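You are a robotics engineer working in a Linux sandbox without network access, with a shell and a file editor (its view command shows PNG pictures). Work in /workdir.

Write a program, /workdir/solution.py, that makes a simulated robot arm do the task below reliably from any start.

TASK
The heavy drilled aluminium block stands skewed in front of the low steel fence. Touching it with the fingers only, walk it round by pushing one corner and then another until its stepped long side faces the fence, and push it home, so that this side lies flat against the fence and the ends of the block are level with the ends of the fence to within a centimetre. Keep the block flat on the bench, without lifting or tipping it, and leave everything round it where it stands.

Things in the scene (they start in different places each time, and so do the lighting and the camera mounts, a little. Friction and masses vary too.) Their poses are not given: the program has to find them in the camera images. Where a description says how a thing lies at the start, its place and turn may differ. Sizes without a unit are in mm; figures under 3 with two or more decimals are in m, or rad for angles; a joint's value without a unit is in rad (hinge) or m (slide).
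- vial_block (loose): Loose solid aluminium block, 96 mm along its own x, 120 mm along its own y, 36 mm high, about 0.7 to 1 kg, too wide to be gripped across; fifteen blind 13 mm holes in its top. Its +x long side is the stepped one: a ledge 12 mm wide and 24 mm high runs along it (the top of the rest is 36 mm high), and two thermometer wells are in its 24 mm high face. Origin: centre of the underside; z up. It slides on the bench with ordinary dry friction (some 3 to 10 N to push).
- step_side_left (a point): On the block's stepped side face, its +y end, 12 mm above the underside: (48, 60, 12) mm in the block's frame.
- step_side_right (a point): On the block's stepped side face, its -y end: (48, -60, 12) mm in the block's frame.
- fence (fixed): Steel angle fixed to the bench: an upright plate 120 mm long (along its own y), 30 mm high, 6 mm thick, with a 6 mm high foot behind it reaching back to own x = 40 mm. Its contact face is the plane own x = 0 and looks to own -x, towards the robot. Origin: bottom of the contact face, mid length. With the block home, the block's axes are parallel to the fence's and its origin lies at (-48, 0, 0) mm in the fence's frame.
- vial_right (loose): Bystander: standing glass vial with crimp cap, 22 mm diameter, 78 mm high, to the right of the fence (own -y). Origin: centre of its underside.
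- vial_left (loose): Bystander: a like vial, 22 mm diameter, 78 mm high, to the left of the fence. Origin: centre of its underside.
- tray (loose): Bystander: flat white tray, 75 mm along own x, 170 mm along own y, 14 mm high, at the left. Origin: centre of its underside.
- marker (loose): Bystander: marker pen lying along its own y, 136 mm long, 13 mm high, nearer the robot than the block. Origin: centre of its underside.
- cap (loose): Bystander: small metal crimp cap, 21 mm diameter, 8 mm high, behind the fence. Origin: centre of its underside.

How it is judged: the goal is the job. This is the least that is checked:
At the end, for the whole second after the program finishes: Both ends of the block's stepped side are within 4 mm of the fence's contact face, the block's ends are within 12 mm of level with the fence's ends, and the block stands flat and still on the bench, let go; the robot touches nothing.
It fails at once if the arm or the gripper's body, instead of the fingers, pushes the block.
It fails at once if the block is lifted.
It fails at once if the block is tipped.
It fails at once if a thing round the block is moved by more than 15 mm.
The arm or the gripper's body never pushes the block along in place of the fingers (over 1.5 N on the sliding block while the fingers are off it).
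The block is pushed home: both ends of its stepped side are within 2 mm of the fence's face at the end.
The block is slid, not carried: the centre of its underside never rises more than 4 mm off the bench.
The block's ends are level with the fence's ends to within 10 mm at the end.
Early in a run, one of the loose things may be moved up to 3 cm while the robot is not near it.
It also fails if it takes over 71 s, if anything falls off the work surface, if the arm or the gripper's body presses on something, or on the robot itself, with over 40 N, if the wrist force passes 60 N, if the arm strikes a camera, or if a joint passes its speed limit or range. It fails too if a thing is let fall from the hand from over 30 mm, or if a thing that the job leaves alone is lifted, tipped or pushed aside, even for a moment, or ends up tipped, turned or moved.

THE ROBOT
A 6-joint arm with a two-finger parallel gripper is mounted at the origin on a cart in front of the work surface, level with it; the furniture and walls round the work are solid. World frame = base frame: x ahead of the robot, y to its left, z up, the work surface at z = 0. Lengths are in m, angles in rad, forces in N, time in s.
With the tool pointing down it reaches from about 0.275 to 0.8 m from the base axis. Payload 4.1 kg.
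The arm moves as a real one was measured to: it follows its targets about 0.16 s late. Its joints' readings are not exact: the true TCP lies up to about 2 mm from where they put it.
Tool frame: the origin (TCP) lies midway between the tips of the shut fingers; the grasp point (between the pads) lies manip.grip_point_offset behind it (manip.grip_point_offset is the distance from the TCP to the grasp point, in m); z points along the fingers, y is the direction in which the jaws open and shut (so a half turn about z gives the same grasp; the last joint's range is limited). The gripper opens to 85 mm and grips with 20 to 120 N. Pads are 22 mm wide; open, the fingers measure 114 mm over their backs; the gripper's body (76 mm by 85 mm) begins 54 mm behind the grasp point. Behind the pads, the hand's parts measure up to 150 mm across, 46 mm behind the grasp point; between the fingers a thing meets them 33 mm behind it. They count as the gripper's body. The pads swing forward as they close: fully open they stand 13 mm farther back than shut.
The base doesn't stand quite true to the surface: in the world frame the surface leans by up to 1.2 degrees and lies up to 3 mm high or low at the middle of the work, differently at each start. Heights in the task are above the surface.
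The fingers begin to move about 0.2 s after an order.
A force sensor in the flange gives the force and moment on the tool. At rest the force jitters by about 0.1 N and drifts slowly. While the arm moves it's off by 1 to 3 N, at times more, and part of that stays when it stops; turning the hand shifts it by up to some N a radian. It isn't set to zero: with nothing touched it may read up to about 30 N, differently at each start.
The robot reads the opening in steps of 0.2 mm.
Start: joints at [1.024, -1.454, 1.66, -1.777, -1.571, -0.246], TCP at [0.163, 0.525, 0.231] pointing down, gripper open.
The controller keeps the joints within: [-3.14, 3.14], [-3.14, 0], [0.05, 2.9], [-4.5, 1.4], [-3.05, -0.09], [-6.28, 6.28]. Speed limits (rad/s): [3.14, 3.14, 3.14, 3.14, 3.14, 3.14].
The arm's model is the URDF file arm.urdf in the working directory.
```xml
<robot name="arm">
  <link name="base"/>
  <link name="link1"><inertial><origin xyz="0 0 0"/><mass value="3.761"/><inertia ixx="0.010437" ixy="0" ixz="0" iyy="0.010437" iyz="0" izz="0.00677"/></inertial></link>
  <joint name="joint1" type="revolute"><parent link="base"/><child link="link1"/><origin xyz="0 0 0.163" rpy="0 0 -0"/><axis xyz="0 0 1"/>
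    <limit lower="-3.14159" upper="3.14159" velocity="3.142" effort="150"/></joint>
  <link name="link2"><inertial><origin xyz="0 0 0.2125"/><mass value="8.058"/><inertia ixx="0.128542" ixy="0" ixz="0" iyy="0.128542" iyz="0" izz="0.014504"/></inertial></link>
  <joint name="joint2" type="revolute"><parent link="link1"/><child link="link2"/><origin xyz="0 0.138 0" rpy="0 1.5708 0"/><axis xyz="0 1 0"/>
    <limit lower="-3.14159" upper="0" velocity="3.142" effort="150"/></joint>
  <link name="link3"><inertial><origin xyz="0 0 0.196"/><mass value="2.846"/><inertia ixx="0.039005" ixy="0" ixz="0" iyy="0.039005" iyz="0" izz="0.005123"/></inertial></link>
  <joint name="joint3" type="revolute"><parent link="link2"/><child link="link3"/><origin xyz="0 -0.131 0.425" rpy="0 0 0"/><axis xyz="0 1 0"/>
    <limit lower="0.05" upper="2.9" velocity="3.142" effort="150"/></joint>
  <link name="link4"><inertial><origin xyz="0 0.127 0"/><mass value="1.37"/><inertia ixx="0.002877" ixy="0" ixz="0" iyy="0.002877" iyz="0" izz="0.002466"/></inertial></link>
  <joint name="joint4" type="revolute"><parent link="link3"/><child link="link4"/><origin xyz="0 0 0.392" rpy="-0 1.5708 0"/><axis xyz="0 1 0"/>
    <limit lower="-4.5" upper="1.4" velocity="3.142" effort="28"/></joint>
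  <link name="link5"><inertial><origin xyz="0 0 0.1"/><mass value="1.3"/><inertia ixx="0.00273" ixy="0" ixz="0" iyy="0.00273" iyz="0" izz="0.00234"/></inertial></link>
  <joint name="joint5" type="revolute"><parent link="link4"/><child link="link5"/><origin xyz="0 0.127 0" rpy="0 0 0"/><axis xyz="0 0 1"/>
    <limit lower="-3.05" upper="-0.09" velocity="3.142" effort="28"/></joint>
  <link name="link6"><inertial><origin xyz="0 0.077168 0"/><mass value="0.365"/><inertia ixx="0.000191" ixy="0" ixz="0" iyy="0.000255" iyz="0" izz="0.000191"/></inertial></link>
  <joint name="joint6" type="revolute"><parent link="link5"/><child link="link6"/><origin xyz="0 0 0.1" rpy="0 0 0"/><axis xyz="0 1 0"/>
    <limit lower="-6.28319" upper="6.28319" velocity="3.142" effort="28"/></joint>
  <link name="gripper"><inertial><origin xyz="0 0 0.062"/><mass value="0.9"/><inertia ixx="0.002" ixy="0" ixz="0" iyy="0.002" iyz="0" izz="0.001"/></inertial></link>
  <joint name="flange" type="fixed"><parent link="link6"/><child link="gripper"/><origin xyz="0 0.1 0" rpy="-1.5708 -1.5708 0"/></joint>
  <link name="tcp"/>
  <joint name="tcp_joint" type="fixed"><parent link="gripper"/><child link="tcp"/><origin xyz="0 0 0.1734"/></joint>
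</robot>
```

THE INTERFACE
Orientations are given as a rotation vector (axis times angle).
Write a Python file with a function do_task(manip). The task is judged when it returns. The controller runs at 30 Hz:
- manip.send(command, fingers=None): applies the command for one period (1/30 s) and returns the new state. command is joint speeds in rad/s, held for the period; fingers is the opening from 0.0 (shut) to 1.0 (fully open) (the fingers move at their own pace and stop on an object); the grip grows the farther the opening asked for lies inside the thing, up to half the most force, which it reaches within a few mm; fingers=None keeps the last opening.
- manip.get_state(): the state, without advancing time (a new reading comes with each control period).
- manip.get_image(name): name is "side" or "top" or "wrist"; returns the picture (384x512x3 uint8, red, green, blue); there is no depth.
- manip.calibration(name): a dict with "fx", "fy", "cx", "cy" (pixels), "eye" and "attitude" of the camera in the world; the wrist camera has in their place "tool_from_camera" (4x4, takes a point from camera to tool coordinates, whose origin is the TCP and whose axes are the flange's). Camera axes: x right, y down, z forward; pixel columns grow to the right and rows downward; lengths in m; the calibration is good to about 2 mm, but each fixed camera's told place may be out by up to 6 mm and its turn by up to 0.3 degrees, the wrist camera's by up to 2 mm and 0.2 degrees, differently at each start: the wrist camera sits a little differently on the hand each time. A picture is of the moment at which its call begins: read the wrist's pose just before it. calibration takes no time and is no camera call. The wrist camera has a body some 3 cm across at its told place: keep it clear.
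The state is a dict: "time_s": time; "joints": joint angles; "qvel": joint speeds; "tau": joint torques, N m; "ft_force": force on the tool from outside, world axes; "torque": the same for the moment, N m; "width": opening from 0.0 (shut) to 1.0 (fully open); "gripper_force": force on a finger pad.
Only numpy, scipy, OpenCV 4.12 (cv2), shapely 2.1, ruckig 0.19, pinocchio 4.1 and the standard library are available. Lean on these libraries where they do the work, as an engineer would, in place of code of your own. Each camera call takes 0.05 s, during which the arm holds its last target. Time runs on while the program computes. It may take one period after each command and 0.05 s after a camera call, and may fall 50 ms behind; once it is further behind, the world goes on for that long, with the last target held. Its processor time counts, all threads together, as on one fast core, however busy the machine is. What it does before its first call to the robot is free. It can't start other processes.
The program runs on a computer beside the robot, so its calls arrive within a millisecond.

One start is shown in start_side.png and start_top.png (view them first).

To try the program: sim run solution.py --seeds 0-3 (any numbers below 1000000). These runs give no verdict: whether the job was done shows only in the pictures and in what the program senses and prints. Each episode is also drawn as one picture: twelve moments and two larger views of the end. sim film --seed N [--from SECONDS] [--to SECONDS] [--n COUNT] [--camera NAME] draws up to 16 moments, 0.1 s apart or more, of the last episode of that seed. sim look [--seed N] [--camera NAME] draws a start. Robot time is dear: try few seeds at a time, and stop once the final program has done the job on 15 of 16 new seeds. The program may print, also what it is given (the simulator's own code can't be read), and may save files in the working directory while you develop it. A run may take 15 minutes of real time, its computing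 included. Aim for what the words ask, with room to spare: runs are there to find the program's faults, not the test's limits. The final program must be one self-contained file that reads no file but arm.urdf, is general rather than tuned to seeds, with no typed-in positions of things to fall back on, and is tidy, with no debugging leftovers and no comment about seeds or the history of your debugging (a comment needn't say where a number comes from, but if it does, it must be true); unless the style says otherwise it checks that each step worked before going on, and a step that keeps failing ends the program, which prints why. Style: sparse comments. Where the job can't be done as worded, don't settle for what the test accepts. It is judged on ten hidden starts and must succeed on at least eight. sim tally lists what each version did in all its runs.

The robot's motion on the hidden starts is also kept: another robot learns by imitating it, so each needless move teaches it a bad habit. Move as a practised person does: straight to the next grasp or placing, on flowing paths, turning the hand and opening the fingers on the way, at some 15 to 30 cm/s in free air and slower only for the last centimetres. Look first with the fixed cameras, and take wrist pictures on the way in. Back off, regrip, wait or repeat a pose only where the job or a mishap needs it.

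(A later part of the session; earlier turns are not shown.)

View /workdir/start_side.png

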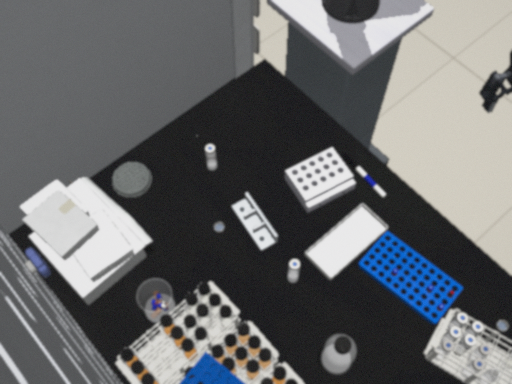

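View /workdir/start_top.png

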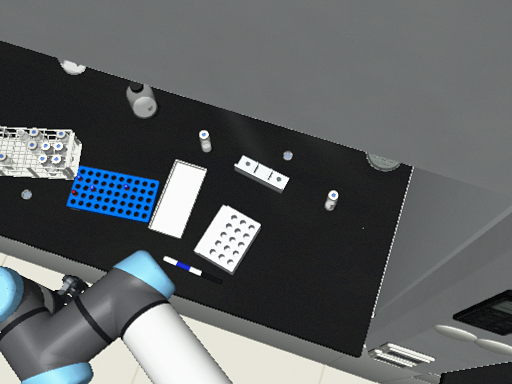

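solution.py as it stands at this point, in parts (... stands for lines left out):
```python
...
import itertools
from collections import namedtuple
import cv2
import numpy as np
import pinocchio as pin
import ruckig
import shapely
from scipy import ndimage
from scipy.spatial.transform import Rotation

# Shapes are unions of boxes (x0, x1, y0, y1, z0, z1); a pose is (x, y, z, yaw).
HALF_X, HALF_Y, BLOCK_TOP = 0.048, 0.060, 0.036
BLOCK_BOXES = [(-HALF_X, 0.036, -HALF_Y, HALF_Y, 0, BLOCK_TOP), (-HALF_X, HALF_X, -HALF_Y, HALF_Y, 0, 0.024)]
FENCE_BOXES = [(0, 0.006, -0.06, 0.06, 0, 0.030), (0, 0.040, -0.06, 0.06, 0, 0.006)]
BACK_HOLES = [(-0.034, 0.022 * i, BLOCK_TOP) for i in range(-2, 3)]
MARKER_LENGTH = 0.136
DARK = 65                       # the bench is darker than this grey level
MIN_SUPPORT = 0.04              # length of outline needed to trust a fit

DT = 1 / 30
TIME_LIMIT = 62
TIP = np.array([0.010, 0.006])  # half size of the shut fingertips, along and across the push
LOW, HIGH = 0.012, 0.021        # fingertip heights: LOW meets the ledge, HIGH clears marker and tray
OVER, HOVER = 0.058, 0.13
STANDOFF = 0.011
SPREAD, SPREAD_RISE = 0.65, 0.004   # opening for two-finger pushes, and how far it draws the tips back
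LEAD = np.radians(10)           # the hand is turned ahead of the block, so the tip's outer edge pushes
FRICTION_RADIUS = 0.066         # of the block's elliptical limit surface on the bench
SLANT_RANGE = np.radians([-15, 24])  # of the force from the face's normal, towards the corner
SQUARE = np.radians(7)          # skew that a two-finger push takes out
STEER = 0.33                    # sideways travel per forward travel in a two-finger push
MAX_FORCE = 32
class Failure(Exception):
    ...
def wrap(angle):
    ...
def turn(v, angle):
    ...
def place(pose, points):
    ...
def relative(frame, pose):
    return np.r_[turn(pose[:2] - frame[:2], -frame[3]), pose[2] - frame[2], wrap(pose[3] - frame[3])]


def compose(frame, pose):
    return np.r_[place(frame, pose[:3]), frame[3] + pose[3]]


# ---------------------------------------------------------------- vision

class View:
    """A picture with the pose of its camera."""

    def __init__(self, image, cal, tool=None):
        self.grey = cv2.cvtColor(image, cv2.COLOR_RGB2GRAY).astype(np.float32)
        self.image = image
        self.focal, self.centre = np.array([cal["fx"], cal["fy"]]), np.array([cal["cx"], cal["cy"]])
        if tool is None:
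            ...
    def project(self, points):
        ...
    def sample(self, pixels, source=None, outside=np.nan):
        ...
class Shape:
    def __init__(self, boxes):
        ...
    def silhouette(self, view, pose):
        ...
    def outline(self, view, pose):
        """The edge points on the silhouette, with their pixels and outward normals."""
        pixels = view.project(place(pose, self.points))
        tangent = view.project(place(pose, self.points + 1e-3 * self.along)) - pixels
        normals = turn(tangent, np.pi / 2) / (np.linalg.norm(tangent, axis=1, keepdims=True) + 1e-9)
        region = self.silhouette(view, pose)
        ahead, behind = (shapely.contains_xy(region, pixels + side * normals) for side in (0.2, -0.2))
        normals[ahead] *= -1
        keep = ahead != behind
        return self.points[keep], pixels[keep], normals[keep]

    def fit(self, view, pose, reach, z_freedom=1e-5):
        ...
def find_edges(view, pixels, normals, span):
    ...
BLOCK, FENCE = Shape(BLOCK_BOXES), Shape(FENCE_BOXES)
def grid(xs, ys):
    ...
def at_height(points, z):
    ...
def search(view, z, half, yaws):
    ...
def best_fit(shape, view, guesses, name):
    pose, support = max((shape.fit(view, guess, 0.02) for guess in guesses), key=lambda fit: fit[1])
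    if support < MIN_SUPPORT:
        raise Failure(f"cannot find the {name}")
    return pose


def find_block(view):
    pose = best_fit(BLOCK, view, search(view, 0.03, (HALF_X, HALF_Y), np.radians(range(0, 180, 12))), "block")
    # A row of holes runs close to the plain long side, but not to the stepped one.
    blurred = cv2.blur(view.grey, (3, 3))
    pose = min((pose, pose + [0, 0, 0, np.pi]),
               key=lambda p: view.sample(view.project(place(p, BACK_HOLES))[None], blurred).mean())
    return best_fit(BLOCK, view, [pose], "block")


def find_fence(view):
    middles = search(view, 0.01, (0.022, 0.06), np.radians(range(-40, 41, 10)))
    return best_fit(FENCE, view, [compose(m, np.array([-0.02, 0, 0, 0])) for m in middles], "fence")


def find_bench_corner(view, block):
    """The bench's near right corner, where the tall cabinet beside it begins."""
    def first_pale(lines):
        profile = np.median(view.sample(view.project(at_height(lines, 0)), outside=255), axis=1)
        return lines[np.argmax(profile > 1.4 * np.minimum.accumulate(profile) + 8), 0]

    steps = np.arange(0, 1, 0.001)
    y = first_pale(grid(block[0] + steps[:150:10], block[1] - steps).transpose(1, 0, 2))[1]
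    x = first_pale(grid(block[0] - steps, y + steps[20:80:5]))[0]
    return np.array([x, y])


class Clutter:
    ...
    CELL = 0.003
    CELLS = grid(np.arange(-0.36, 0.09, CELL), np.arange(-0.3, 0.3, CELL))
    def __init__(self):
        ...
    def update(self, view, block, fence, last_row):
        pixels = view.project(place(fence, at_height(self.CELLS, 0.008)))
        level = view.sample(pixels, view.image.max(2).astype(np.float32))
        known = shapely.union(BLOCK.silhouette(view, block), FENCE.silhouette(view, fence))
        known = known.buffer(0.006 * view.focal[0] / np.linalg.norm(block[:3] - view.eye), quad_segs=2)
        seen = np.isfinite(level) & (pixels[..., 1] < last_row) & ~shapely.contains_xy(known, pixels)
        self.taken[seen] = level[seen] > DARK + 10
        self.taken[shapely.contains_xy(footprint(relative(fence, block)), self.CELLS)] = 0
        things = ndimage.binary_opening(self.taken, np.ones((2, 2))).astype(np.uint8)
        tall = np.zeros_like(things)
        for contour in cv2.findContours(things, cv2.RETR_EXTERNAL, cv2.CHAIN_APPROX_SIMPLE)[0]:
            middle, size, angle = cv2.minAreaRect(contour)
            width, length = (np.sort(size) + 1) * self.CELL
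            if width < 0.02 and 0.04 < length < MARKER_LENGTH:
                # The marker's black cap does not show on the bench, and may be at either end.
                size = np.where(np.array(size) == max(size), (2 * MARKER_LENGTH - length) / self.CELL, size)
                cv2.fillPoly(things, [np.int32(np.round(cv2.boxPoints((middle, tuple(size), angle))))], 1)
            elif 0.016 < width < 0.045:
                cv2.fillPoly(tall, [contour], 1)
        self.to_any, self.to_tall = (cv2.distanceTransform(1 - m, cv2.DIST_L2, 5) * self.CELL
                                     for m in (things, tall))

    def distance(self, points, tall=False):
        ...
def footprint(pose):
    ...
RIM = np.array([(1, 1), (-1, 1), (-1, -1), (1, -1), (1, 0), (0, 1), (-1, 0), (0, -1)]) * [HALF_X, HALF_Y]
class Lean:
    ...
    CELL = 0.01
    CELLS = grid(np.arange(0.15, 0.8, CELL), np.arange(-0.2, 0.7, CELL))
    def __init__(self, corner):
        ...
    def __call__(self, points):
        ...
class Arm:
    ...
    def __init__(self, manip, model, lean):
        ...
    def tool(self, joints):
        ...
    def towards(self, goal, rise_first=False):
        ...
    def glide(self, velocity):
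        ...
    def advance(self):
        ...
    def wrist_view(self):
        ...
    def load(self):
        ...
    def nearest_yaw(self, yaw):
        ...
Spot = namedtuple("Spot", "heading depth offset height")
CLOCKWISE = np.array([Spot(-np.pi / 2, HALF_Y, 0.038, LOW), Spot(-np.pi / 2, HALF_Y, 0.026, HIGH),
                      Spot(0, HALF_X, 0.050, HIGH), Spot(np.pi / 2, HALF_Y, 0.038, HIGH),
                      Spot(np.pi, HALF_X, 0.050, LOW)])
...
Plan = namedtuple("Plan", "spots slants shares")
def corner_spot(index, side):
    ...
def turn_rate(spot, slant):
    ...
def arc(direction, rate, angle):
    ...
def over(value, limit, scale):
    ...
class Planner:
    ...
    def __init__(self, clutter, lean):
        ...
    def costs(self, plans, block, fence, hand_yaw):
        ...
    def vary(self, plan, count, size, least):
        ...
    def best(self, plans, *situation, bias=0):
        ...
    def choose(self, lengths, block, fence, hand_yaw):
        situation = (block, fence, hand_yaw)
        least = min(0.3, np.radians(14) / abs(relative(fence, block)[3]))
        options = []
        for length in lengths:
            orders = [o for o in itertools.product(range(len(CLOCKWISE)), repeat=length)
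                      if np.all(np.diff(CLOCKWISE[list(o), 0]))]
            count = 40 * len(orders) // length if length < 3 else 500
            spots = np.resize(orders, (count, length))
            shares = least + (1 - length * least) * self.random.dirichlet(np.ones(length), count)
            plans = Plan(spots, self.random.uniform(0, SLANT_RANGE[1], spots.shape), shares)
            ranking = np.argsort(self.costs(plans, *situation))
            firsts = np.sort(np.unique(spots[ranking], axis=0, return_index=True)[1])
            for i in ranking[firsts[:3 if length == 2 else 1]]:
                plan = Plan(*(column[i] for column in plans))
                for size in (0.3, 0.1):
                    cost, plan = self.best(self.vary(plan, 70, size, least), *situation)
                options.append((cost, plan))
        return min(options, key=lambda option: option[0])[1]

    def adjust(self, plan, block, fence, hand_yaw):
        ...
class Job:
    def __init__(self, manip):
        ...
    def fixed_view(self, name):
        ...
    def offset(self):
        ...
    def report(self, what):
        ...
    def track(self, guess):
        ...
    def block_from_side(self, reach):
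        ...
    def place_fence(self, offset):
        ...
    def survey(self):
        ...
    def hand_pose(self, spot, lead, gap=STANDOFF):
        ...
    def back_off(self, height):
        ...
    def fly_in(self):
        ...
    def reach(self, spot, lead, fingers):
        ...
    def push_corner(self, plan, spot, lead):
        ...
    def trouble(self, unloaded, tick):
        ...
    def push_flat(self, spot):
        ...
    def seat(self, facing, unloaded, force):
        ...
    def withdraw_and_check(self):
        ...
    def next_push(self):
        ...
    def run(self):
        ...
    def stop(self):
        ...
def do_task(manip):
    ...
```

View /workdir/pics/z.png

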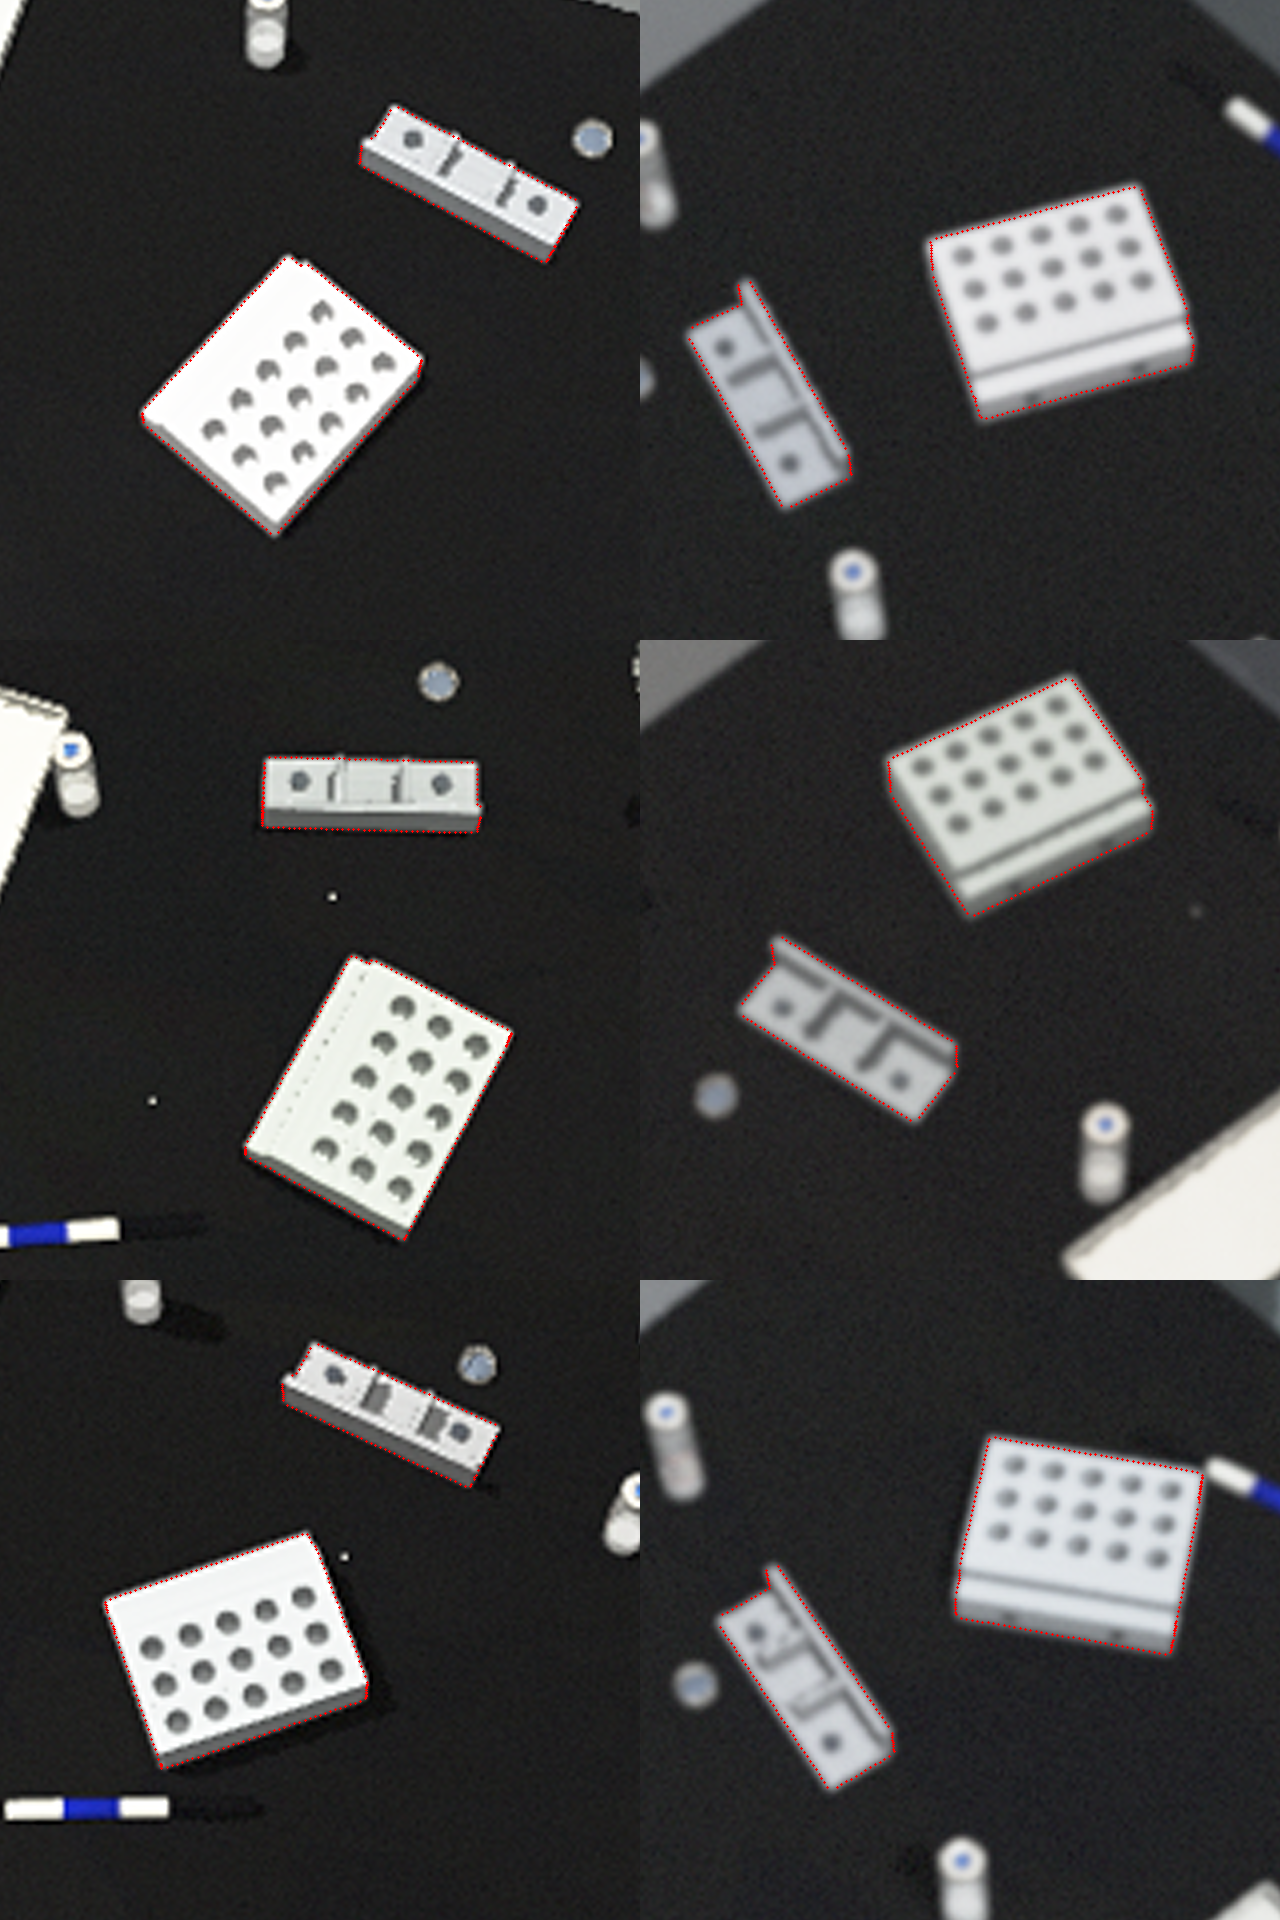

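```bash
cd /workdir; python3 - <<'E'
s=open('solution.py').read()
s=s.replace('''        seen = np.isfinite(level) & (pixels[..., 1] < last_row) & ~shapely.contains_xy(known, pixels)
''','''        seen = np.isfinite(level) & (pixels[..., 1] < last_row) & ~covers(known, pixels)
''').replace("self.taken[shapely.contains_xy(footprint(relative(fence, block)), self.CELLS)]","self.taken[covers(footprint(relative(fence, block)), self.CELLS)]")
s=s.replace("(shapely.contains_xy(region, pixels + side","(covers(region, pixels + side")
s=s.replace('''

# ---------------------------------------------------------------- vision
''','''

def covers(region, points):
    shapely.prepare(region)
    return shapely.contains_xy(region, points[..., 0], points[..., 1])


# ---------------------------------------------------------------- vision
''')
open('solution.py','w').write(s)
E
python3 dev/t2.py
```

View /workdir/pics/z.png

```text
0 [-144.5   29.1    0.    78.4] [339.9 254.8] [-10.2   5.   -0.    0.1] [2 0] [3.4 3.7] [32.7 45.7] [7.1] 0.18 0.012
1 [-155.4   -6.2    0.    63.1] [285.3 187.6] [ 17.3  -2.8  -0.  270.2] [2 0] [3.3 0.4] [43.9 19.2] [6.9] 0.12 0.018
2 [-150.2   14.6    0.    46.1] [398.9 269.9] [ 22.4   1.9  -0.  270.9] [0 2] [3.9 1.3] [18.3 27.8] [7.] 0.11 0.014
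3 [-162.9   -5.    -0.    50.8] [287.7 260.7] [ 1.3  5.1  0.  -0.1] [2 0] [1.1 2.1] [37.3 13.5] [6.9] 0.11 0.012
4 [-147.5   -8.     0.    51.1] [457.8 223.9] [ 3.9 -2.8  0.   0.4] [4 3] [2.2 2.8] [31.2 19.8] [6.3] 0.13 0.013
5 [-162.4   -9.3    0.    45.5] [319.  276.8] [ 1.8 -0.9  0.   1.3] [2 1] [ 4.  23.4] [29.9 15.7] [7.9] 0.11 0.012
6 [-139.7    9.8    0.    58.9] [289.6  -8.4] [-0.6  6.2  0.   0.3] [2 0] [5.9 3.5] [33.9 24.9] [3.9] 0.12 0.014
7 [-158.1   26.     0.    83.3] [389.4 232.8] [-3.3 -1.2  0.   0.2] [2 0] [ 0.6 16.6] [20.3 63. ] [7.] 0.12 0.014
8 [-142.6   -7.3    0.    61.1] [287.5  -9. ] [ 37.8 267.9  -0.  221.6] [0 2] [23.6 22.2] [30.9 30.1] [5.1] 0.11 0.011
9 [-159.2  -29.6    0.    90. ] [295.4 159.3] [ 5.5 16.1 -0.  90.7] [2 0] [5.1 6.2] [62.4 27.6] [7.2] 0.11 0.012
[[ 0.1  0.4  1.8  5.5 11.3 16.8 19.5 19.9]
 [13.4 17.1 19.  19.8 20.  20.  20.  20. ]
 [20.  20.  20.  20.  20.  20.  20.  20. ]
 [20.  20.  20.  20.  20.  20.  20.  20. ]
 [20.  20.  20.  20.  20.  20.  20.  20. ]
 [20.  20.  20.  20.  20.  20.  20.  20. ]]
```

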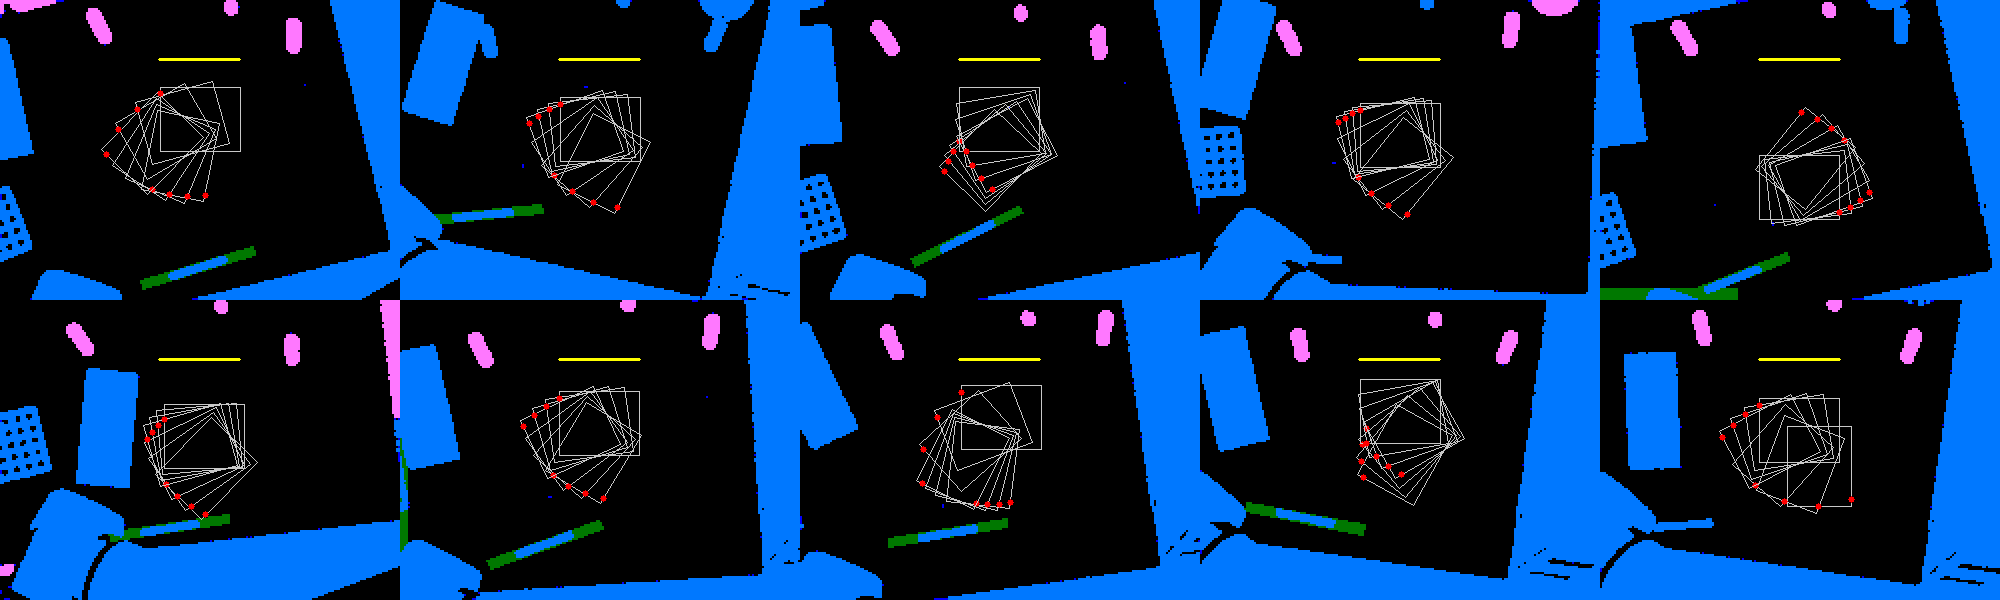

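```bash
cd /workdir; python3 - <<'E'
s=open('solution.py').read()
def rep(a,b):
    global s
    assert a in s,a
    s=s.replace(a,b)
rep("block[1] - steps).transpose","block[1] - 0.09 - steps).transpose")
a=s.index("def find_block");b=s.index("def find_fence")
s=s[:a]+'''def find_block(view):
    """Of the block-sized outlines, the one with dark holes where the block has them."""
    def holes_shown(pose):
        holes, lands = (view.sample(view.project(place(pose, HOLES + shift))[None], blurred, 0)
                        for shift in ([0, 0, 0], [0.011, 0.011, 0]))
        return np.percentile(1 - holes / (lands + 1), 15)

    blurred = cv2.blur(view.grey, (3, 3))
    guesses = search(view, 0.03, (HALF_X, HALF_Y), np.radians(range(0, 180, 15)))
    fits = [BLOCK.fit(view, guess + [0, 0, 0, quarter * np.pi / 2], 0.02) for guess in guesses for quarter in range(4)]
    poses = [pose for pose, support in fits if support > MIN_SUPPORT and holes_shown(pose) > 0.06]
    if not poses:
        raise Failure("cannot find the block")
    return max(poses, key=holes_shown)


'''+s[b:]
rep("BACK_HOLES = [(-0.034, 0.022 * i, BLOCK_TOP) for i in range(-2, 3)]","HOLES = np.array([(x, 0.022 * i, BLOCK_TOP) for x in (-0.034, -0.012, 0.010) for i in range(-2, 3)])")
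a=s.index("        things = ndimage.binary_opening");b=s.index("        self.to_any,")
s=s[:a]+'''        things = ndimage.binary_opening(self.taken, np.ones((2, 2))).astype(np.uint8)
        # The vials stand beside the fence; the things nearer the robot are low.
        tall = things * (self.CELLS[..., 0] > -0.07)
        thin = cv2.morphologyEx(things - tall, cv2.MORPH_TOPHAT, np.ones((7, 7), np.uint8))
        for contour in cv2.findContours(thin, cv2.RETR_EXTERNAL, cv2.CHAIN_APPROX_SIMPLE)[0]:
            middle, size, angle = cv2.minAreaRect(contour)
            width, length = (np.sort(size) + 1) * self.CELL
            if 0.008 < width < 0.022 and 0.03 < length < 0.11 and cv2.contourArea(contour) > 0.7 * np.prod(size):
                # The marker's black cap does not show on the bench, and may be at either end.
                size = np.where(np.array(size) == max(size), (length + 2 * MARKER_CAP) / self.CELL, size)
                cv2.fillPoly(things, [np.int32(np.round(cv2.boxPoints((middle, tuple(size), angle))))], 1)
'''+s[b:]
rep("MARKER_LENGTH = 0.136","MARKER_CAP = 0.05")
rep("count = 40 * len(orders) // length if length < 3 else 500","count = len(orders) * (60 if length < 3 else 15)")
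rep("for size in (0.3, 0.1):","for size in (0.3, 0.15, 0.06):")
rep("firsts[:3 if length == 2 else 1]","firsts[:3]")
open('solution.py','w').write(s)
E
python3 dev/t2.py
```

View /workdir/pics/z.png

```text
0 [-144.5   29.1    0.    78.4] [291.9  -8.2] [-10.2   5.   -0.  360.1] [2 0] [4.6 2.4] [34.8 43.6] [4.] 0.21 0.033
1 [-155.4   -6.2    0.    63.1] [284.3   0.6] [ 1.6 -9.5  0.   0.7] [1 2] [24.  20.4] [31.5 31.7] [4.9] 0.19 0.032
2 [-150.2   14.6    0.    46.1] [292.9  -5.1] [  5.2   7.2   0.  360.3] [0 2] [3.5 2.4] [18.5 27.7] [3.9] 0.19 0.033
3 [-162.9   -5.    -0.    50.8] [287.7 -10.3] [ 1.3  5.1  0.  -0.2] [2 0] [2.8 3. ] [36.8 14. ] [3.8] 0.19 0.033
4 [-147.5   -8.     0.    51.1] [282.8  -6.1] [  3.8  -2.7   0.  360.4] [2 0] [5.8 3.6] [37.6 13.5] [3.9] 0.19 0.033
5 [-162.4   -9.3    0.    45.5] [286.   -6.2] [  1.8  -0.9   0.  361.2] [1 2] [21.6 21. ] [16.9 28.7] [4.9] 0.19 0.032
6 [-139.7    9.8    0.    58.9] [289.6  -8.4] [-0.7  6.3  0.   0.3] [2 0] [2.7 2.7] [34.4 24.5] [3.9] 0.19 0.033
7 [-158.1   26.     0.    83.3] [289.4  -5.2] [-3.3 -1.2  0.   0.2] [2 0] [0.5 3.4] [35.8 47.5] [4.1] 0.20 0.037
8 [-142.6   -7.3    0.    61.1] [287.6  -9. ] [ -6.3  -7.5  -0.  360.2] [0 2] [23.8 21.9] [31.1 30. ] [5.1] 0.21 0.036
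9 [-159.2  -29.6    0.    90. ] [295.5  -5.7] [-5.1  2.2 -0.   0.6] [2 0] [5.1 3.4] [63.2 26.8] [5.7] 0.21 0.036
[[ 0.1  0.3  1.   1.3  0.7  0.1  0.   0. ]
 [13.4 16.5 15.5 11.1  5.9  1.7  0.1  0. ]
 [20.  19.4 16.3 11.1  5.9  1.6  0.1  0. ]
 [20.  19.3 16.  10.8  5.5  1.5  0.1  0. ]
 [20.  19.2 15.7 10.5  5.2  1.3  0.1  0. ]
 [20.  19.1 15.4 10.2  5.   1.2  0.   0. ]]
```

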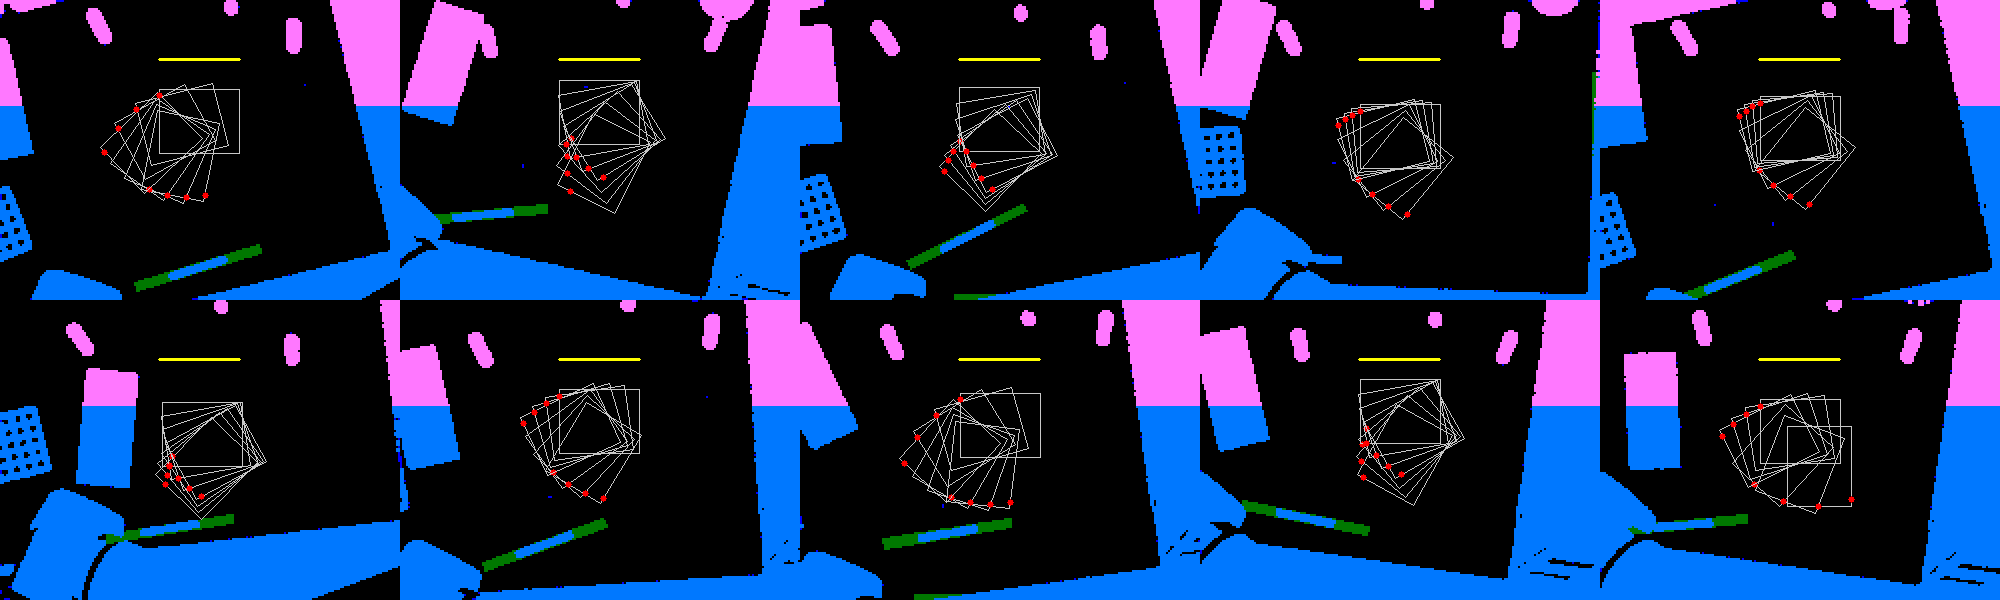

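```bash
cd /workdir; sed -i 's/0.03 < length < 0.11/0.02 < length < 0.11/' solution.py
cat > dev/tail.py <<'E'


import pickle,sys
_task=do_task
class _Log:
    def __init__(s,m): s.m=m;s.steps=[];s.pics=[]
    def __getattr__(s,n): return getattr(s.m,n)
    def send(s,c,f=None):
        st=s.m.send(c,f);fr=sys._getframe(3);L=fr.f_locals
        s.steps.append((st,np.array(c),fr.f_code.co_name,{k:(float(L[k]) if np.ndim(L[k])==0 else np.array(L[k])) for k in('slip','depth','slant','skew','end_yaw','left','aside','entered','drag') if k in L},L['self'].block.copy(),L['self'].fence.copy(),L['self'].arm.pose.copy()));return st
    def get_image(s,n):
        st=s.m.get_state();im=s.m.get_image(n);s.pics.append((n,st,im));return im
def do_task(m):
    l=_Log(m)
    try:_task(l)
    finally:
        for _ in range(8):m.send(np.zeros(6))
        for n in('wrist','side'):l.get_image(n)
        k=int(abs(m.calibration('top')['eye'][0]*1e7))%100000;print('log',k)
        pickle.dump((l.steps,l.pics,{n:m.calibration(n) for n in('top','side','wrist')}),open(f'data/r{k}.pkl','wb'))
E
cat > dev/show.py <<'E'
import sys,pickle;sys.path.insert(0,'.')
from solution import *
np.set_printoptions(precision=1,suppress=True,linewidth=220)
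K=np.array([1e3,1e3,1e3,57.3])
S,P,cal=pickle.load(open(f'data/r{sys.argv[1]}.pkl','rb'));n=int(sys.argv[2]) if len(sys.argv)>2 else 5
t0,t1=(float(sys.argv[3]),float(sys.argv[4])) if len(sys.argv)>3 else (0,99)
f0=None
for i,(st,c,fn,L,b,f,a) in enumerate(S):
    if fn in('reach','fly_in'):f0=st['ft_force'];m0=st['torque'][2]
    if (i%n==0 or fn=='seat' and i%2==0) and t0<st['time_s']<t1 and f0 is not None:print('%.2f'%st['time_s'],fn[:9],relative(f,b)*K,relative(f,a)*K,st['ft_force']-f0,'%.2f w%.2f'%(st['torque'][2]-m0,st['width']),' '.join('%s=%.1f'%(k,v*(57.3 if k in('slant','skew','end_yaw') else 1 if k=='drag' else 1e3)) for k,v in L.items()))
w=[p for p in P if p[0]=='wrist'];idx=np.linspace(0,len(w)-2,12).astype(int)
o=[cv2.putText(w[i][2].copy(),'%.1f'%w[i][1]['time_s'],(5,370),0,1,(255,255,0)) for i in idx]
cv2.imwrite('pics/z.png',np.vstack([np.hstack(o[i:i+4]) for i in (0,4,8)])[...,::-1])
E
cat solution.py dev/tail.py > dev/run.py; sim run dev/run.py --seeds 0-1
```

```text
seed 0: ran (18.24 s, 0.19 s of it while the program computed)
  peaks (forces smoothed over 0.04 s; joint_speed as a share of its limit): {'wrist_N': 19.34, 'joint_speed': 0.62}
  printed:
    0.2 s, start: block 96.5 mm short of home, 29.1 mm aside, skewed 78.4 deg
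    1.8 s, seen from the wrist: block 97.6 mm short of home, 29.6 mm aside, skewed 78.0 deg
    4.9 s, after the push: block 80.7 mm short of home, 52.2 mm aside, skewed 43.3 deg
    9.2 s, after the push: block 69.2 mm short of home, 9.8 mm aside, skewed -3.2 deg
    16.5 s, let go: block -0.0 mm short of home, 0.9 mm aside, skewed 0.4 deg
    done: the block is home
    log 39254
seed 1: ran (6.93 s, 0.22 s of it while the program computed)
  peaks (forces smoothed over 0.04 s; joint_speed as a share of its limit): {'wrist_N': 1.95, 'joint_speed': 0.25}
  printed:
    0.3 s, start: block 107.4 mm short of home, -6.2 mm aside, skewed 63.1 deg
    1.7 s, seen from the wrist: block 110.5 mm short of home, -5.5 mm aside, skewed 63.1 deg
    corner push stopped: lost sight of the block
    giving up: the wrist camera cannot find the block
    log 44357
seed 0 drawn, picture: /workdir/pics/film_13_0.png
seed 1 drawn, picture: /workdir/pics/film_13_1.png
2 run
```

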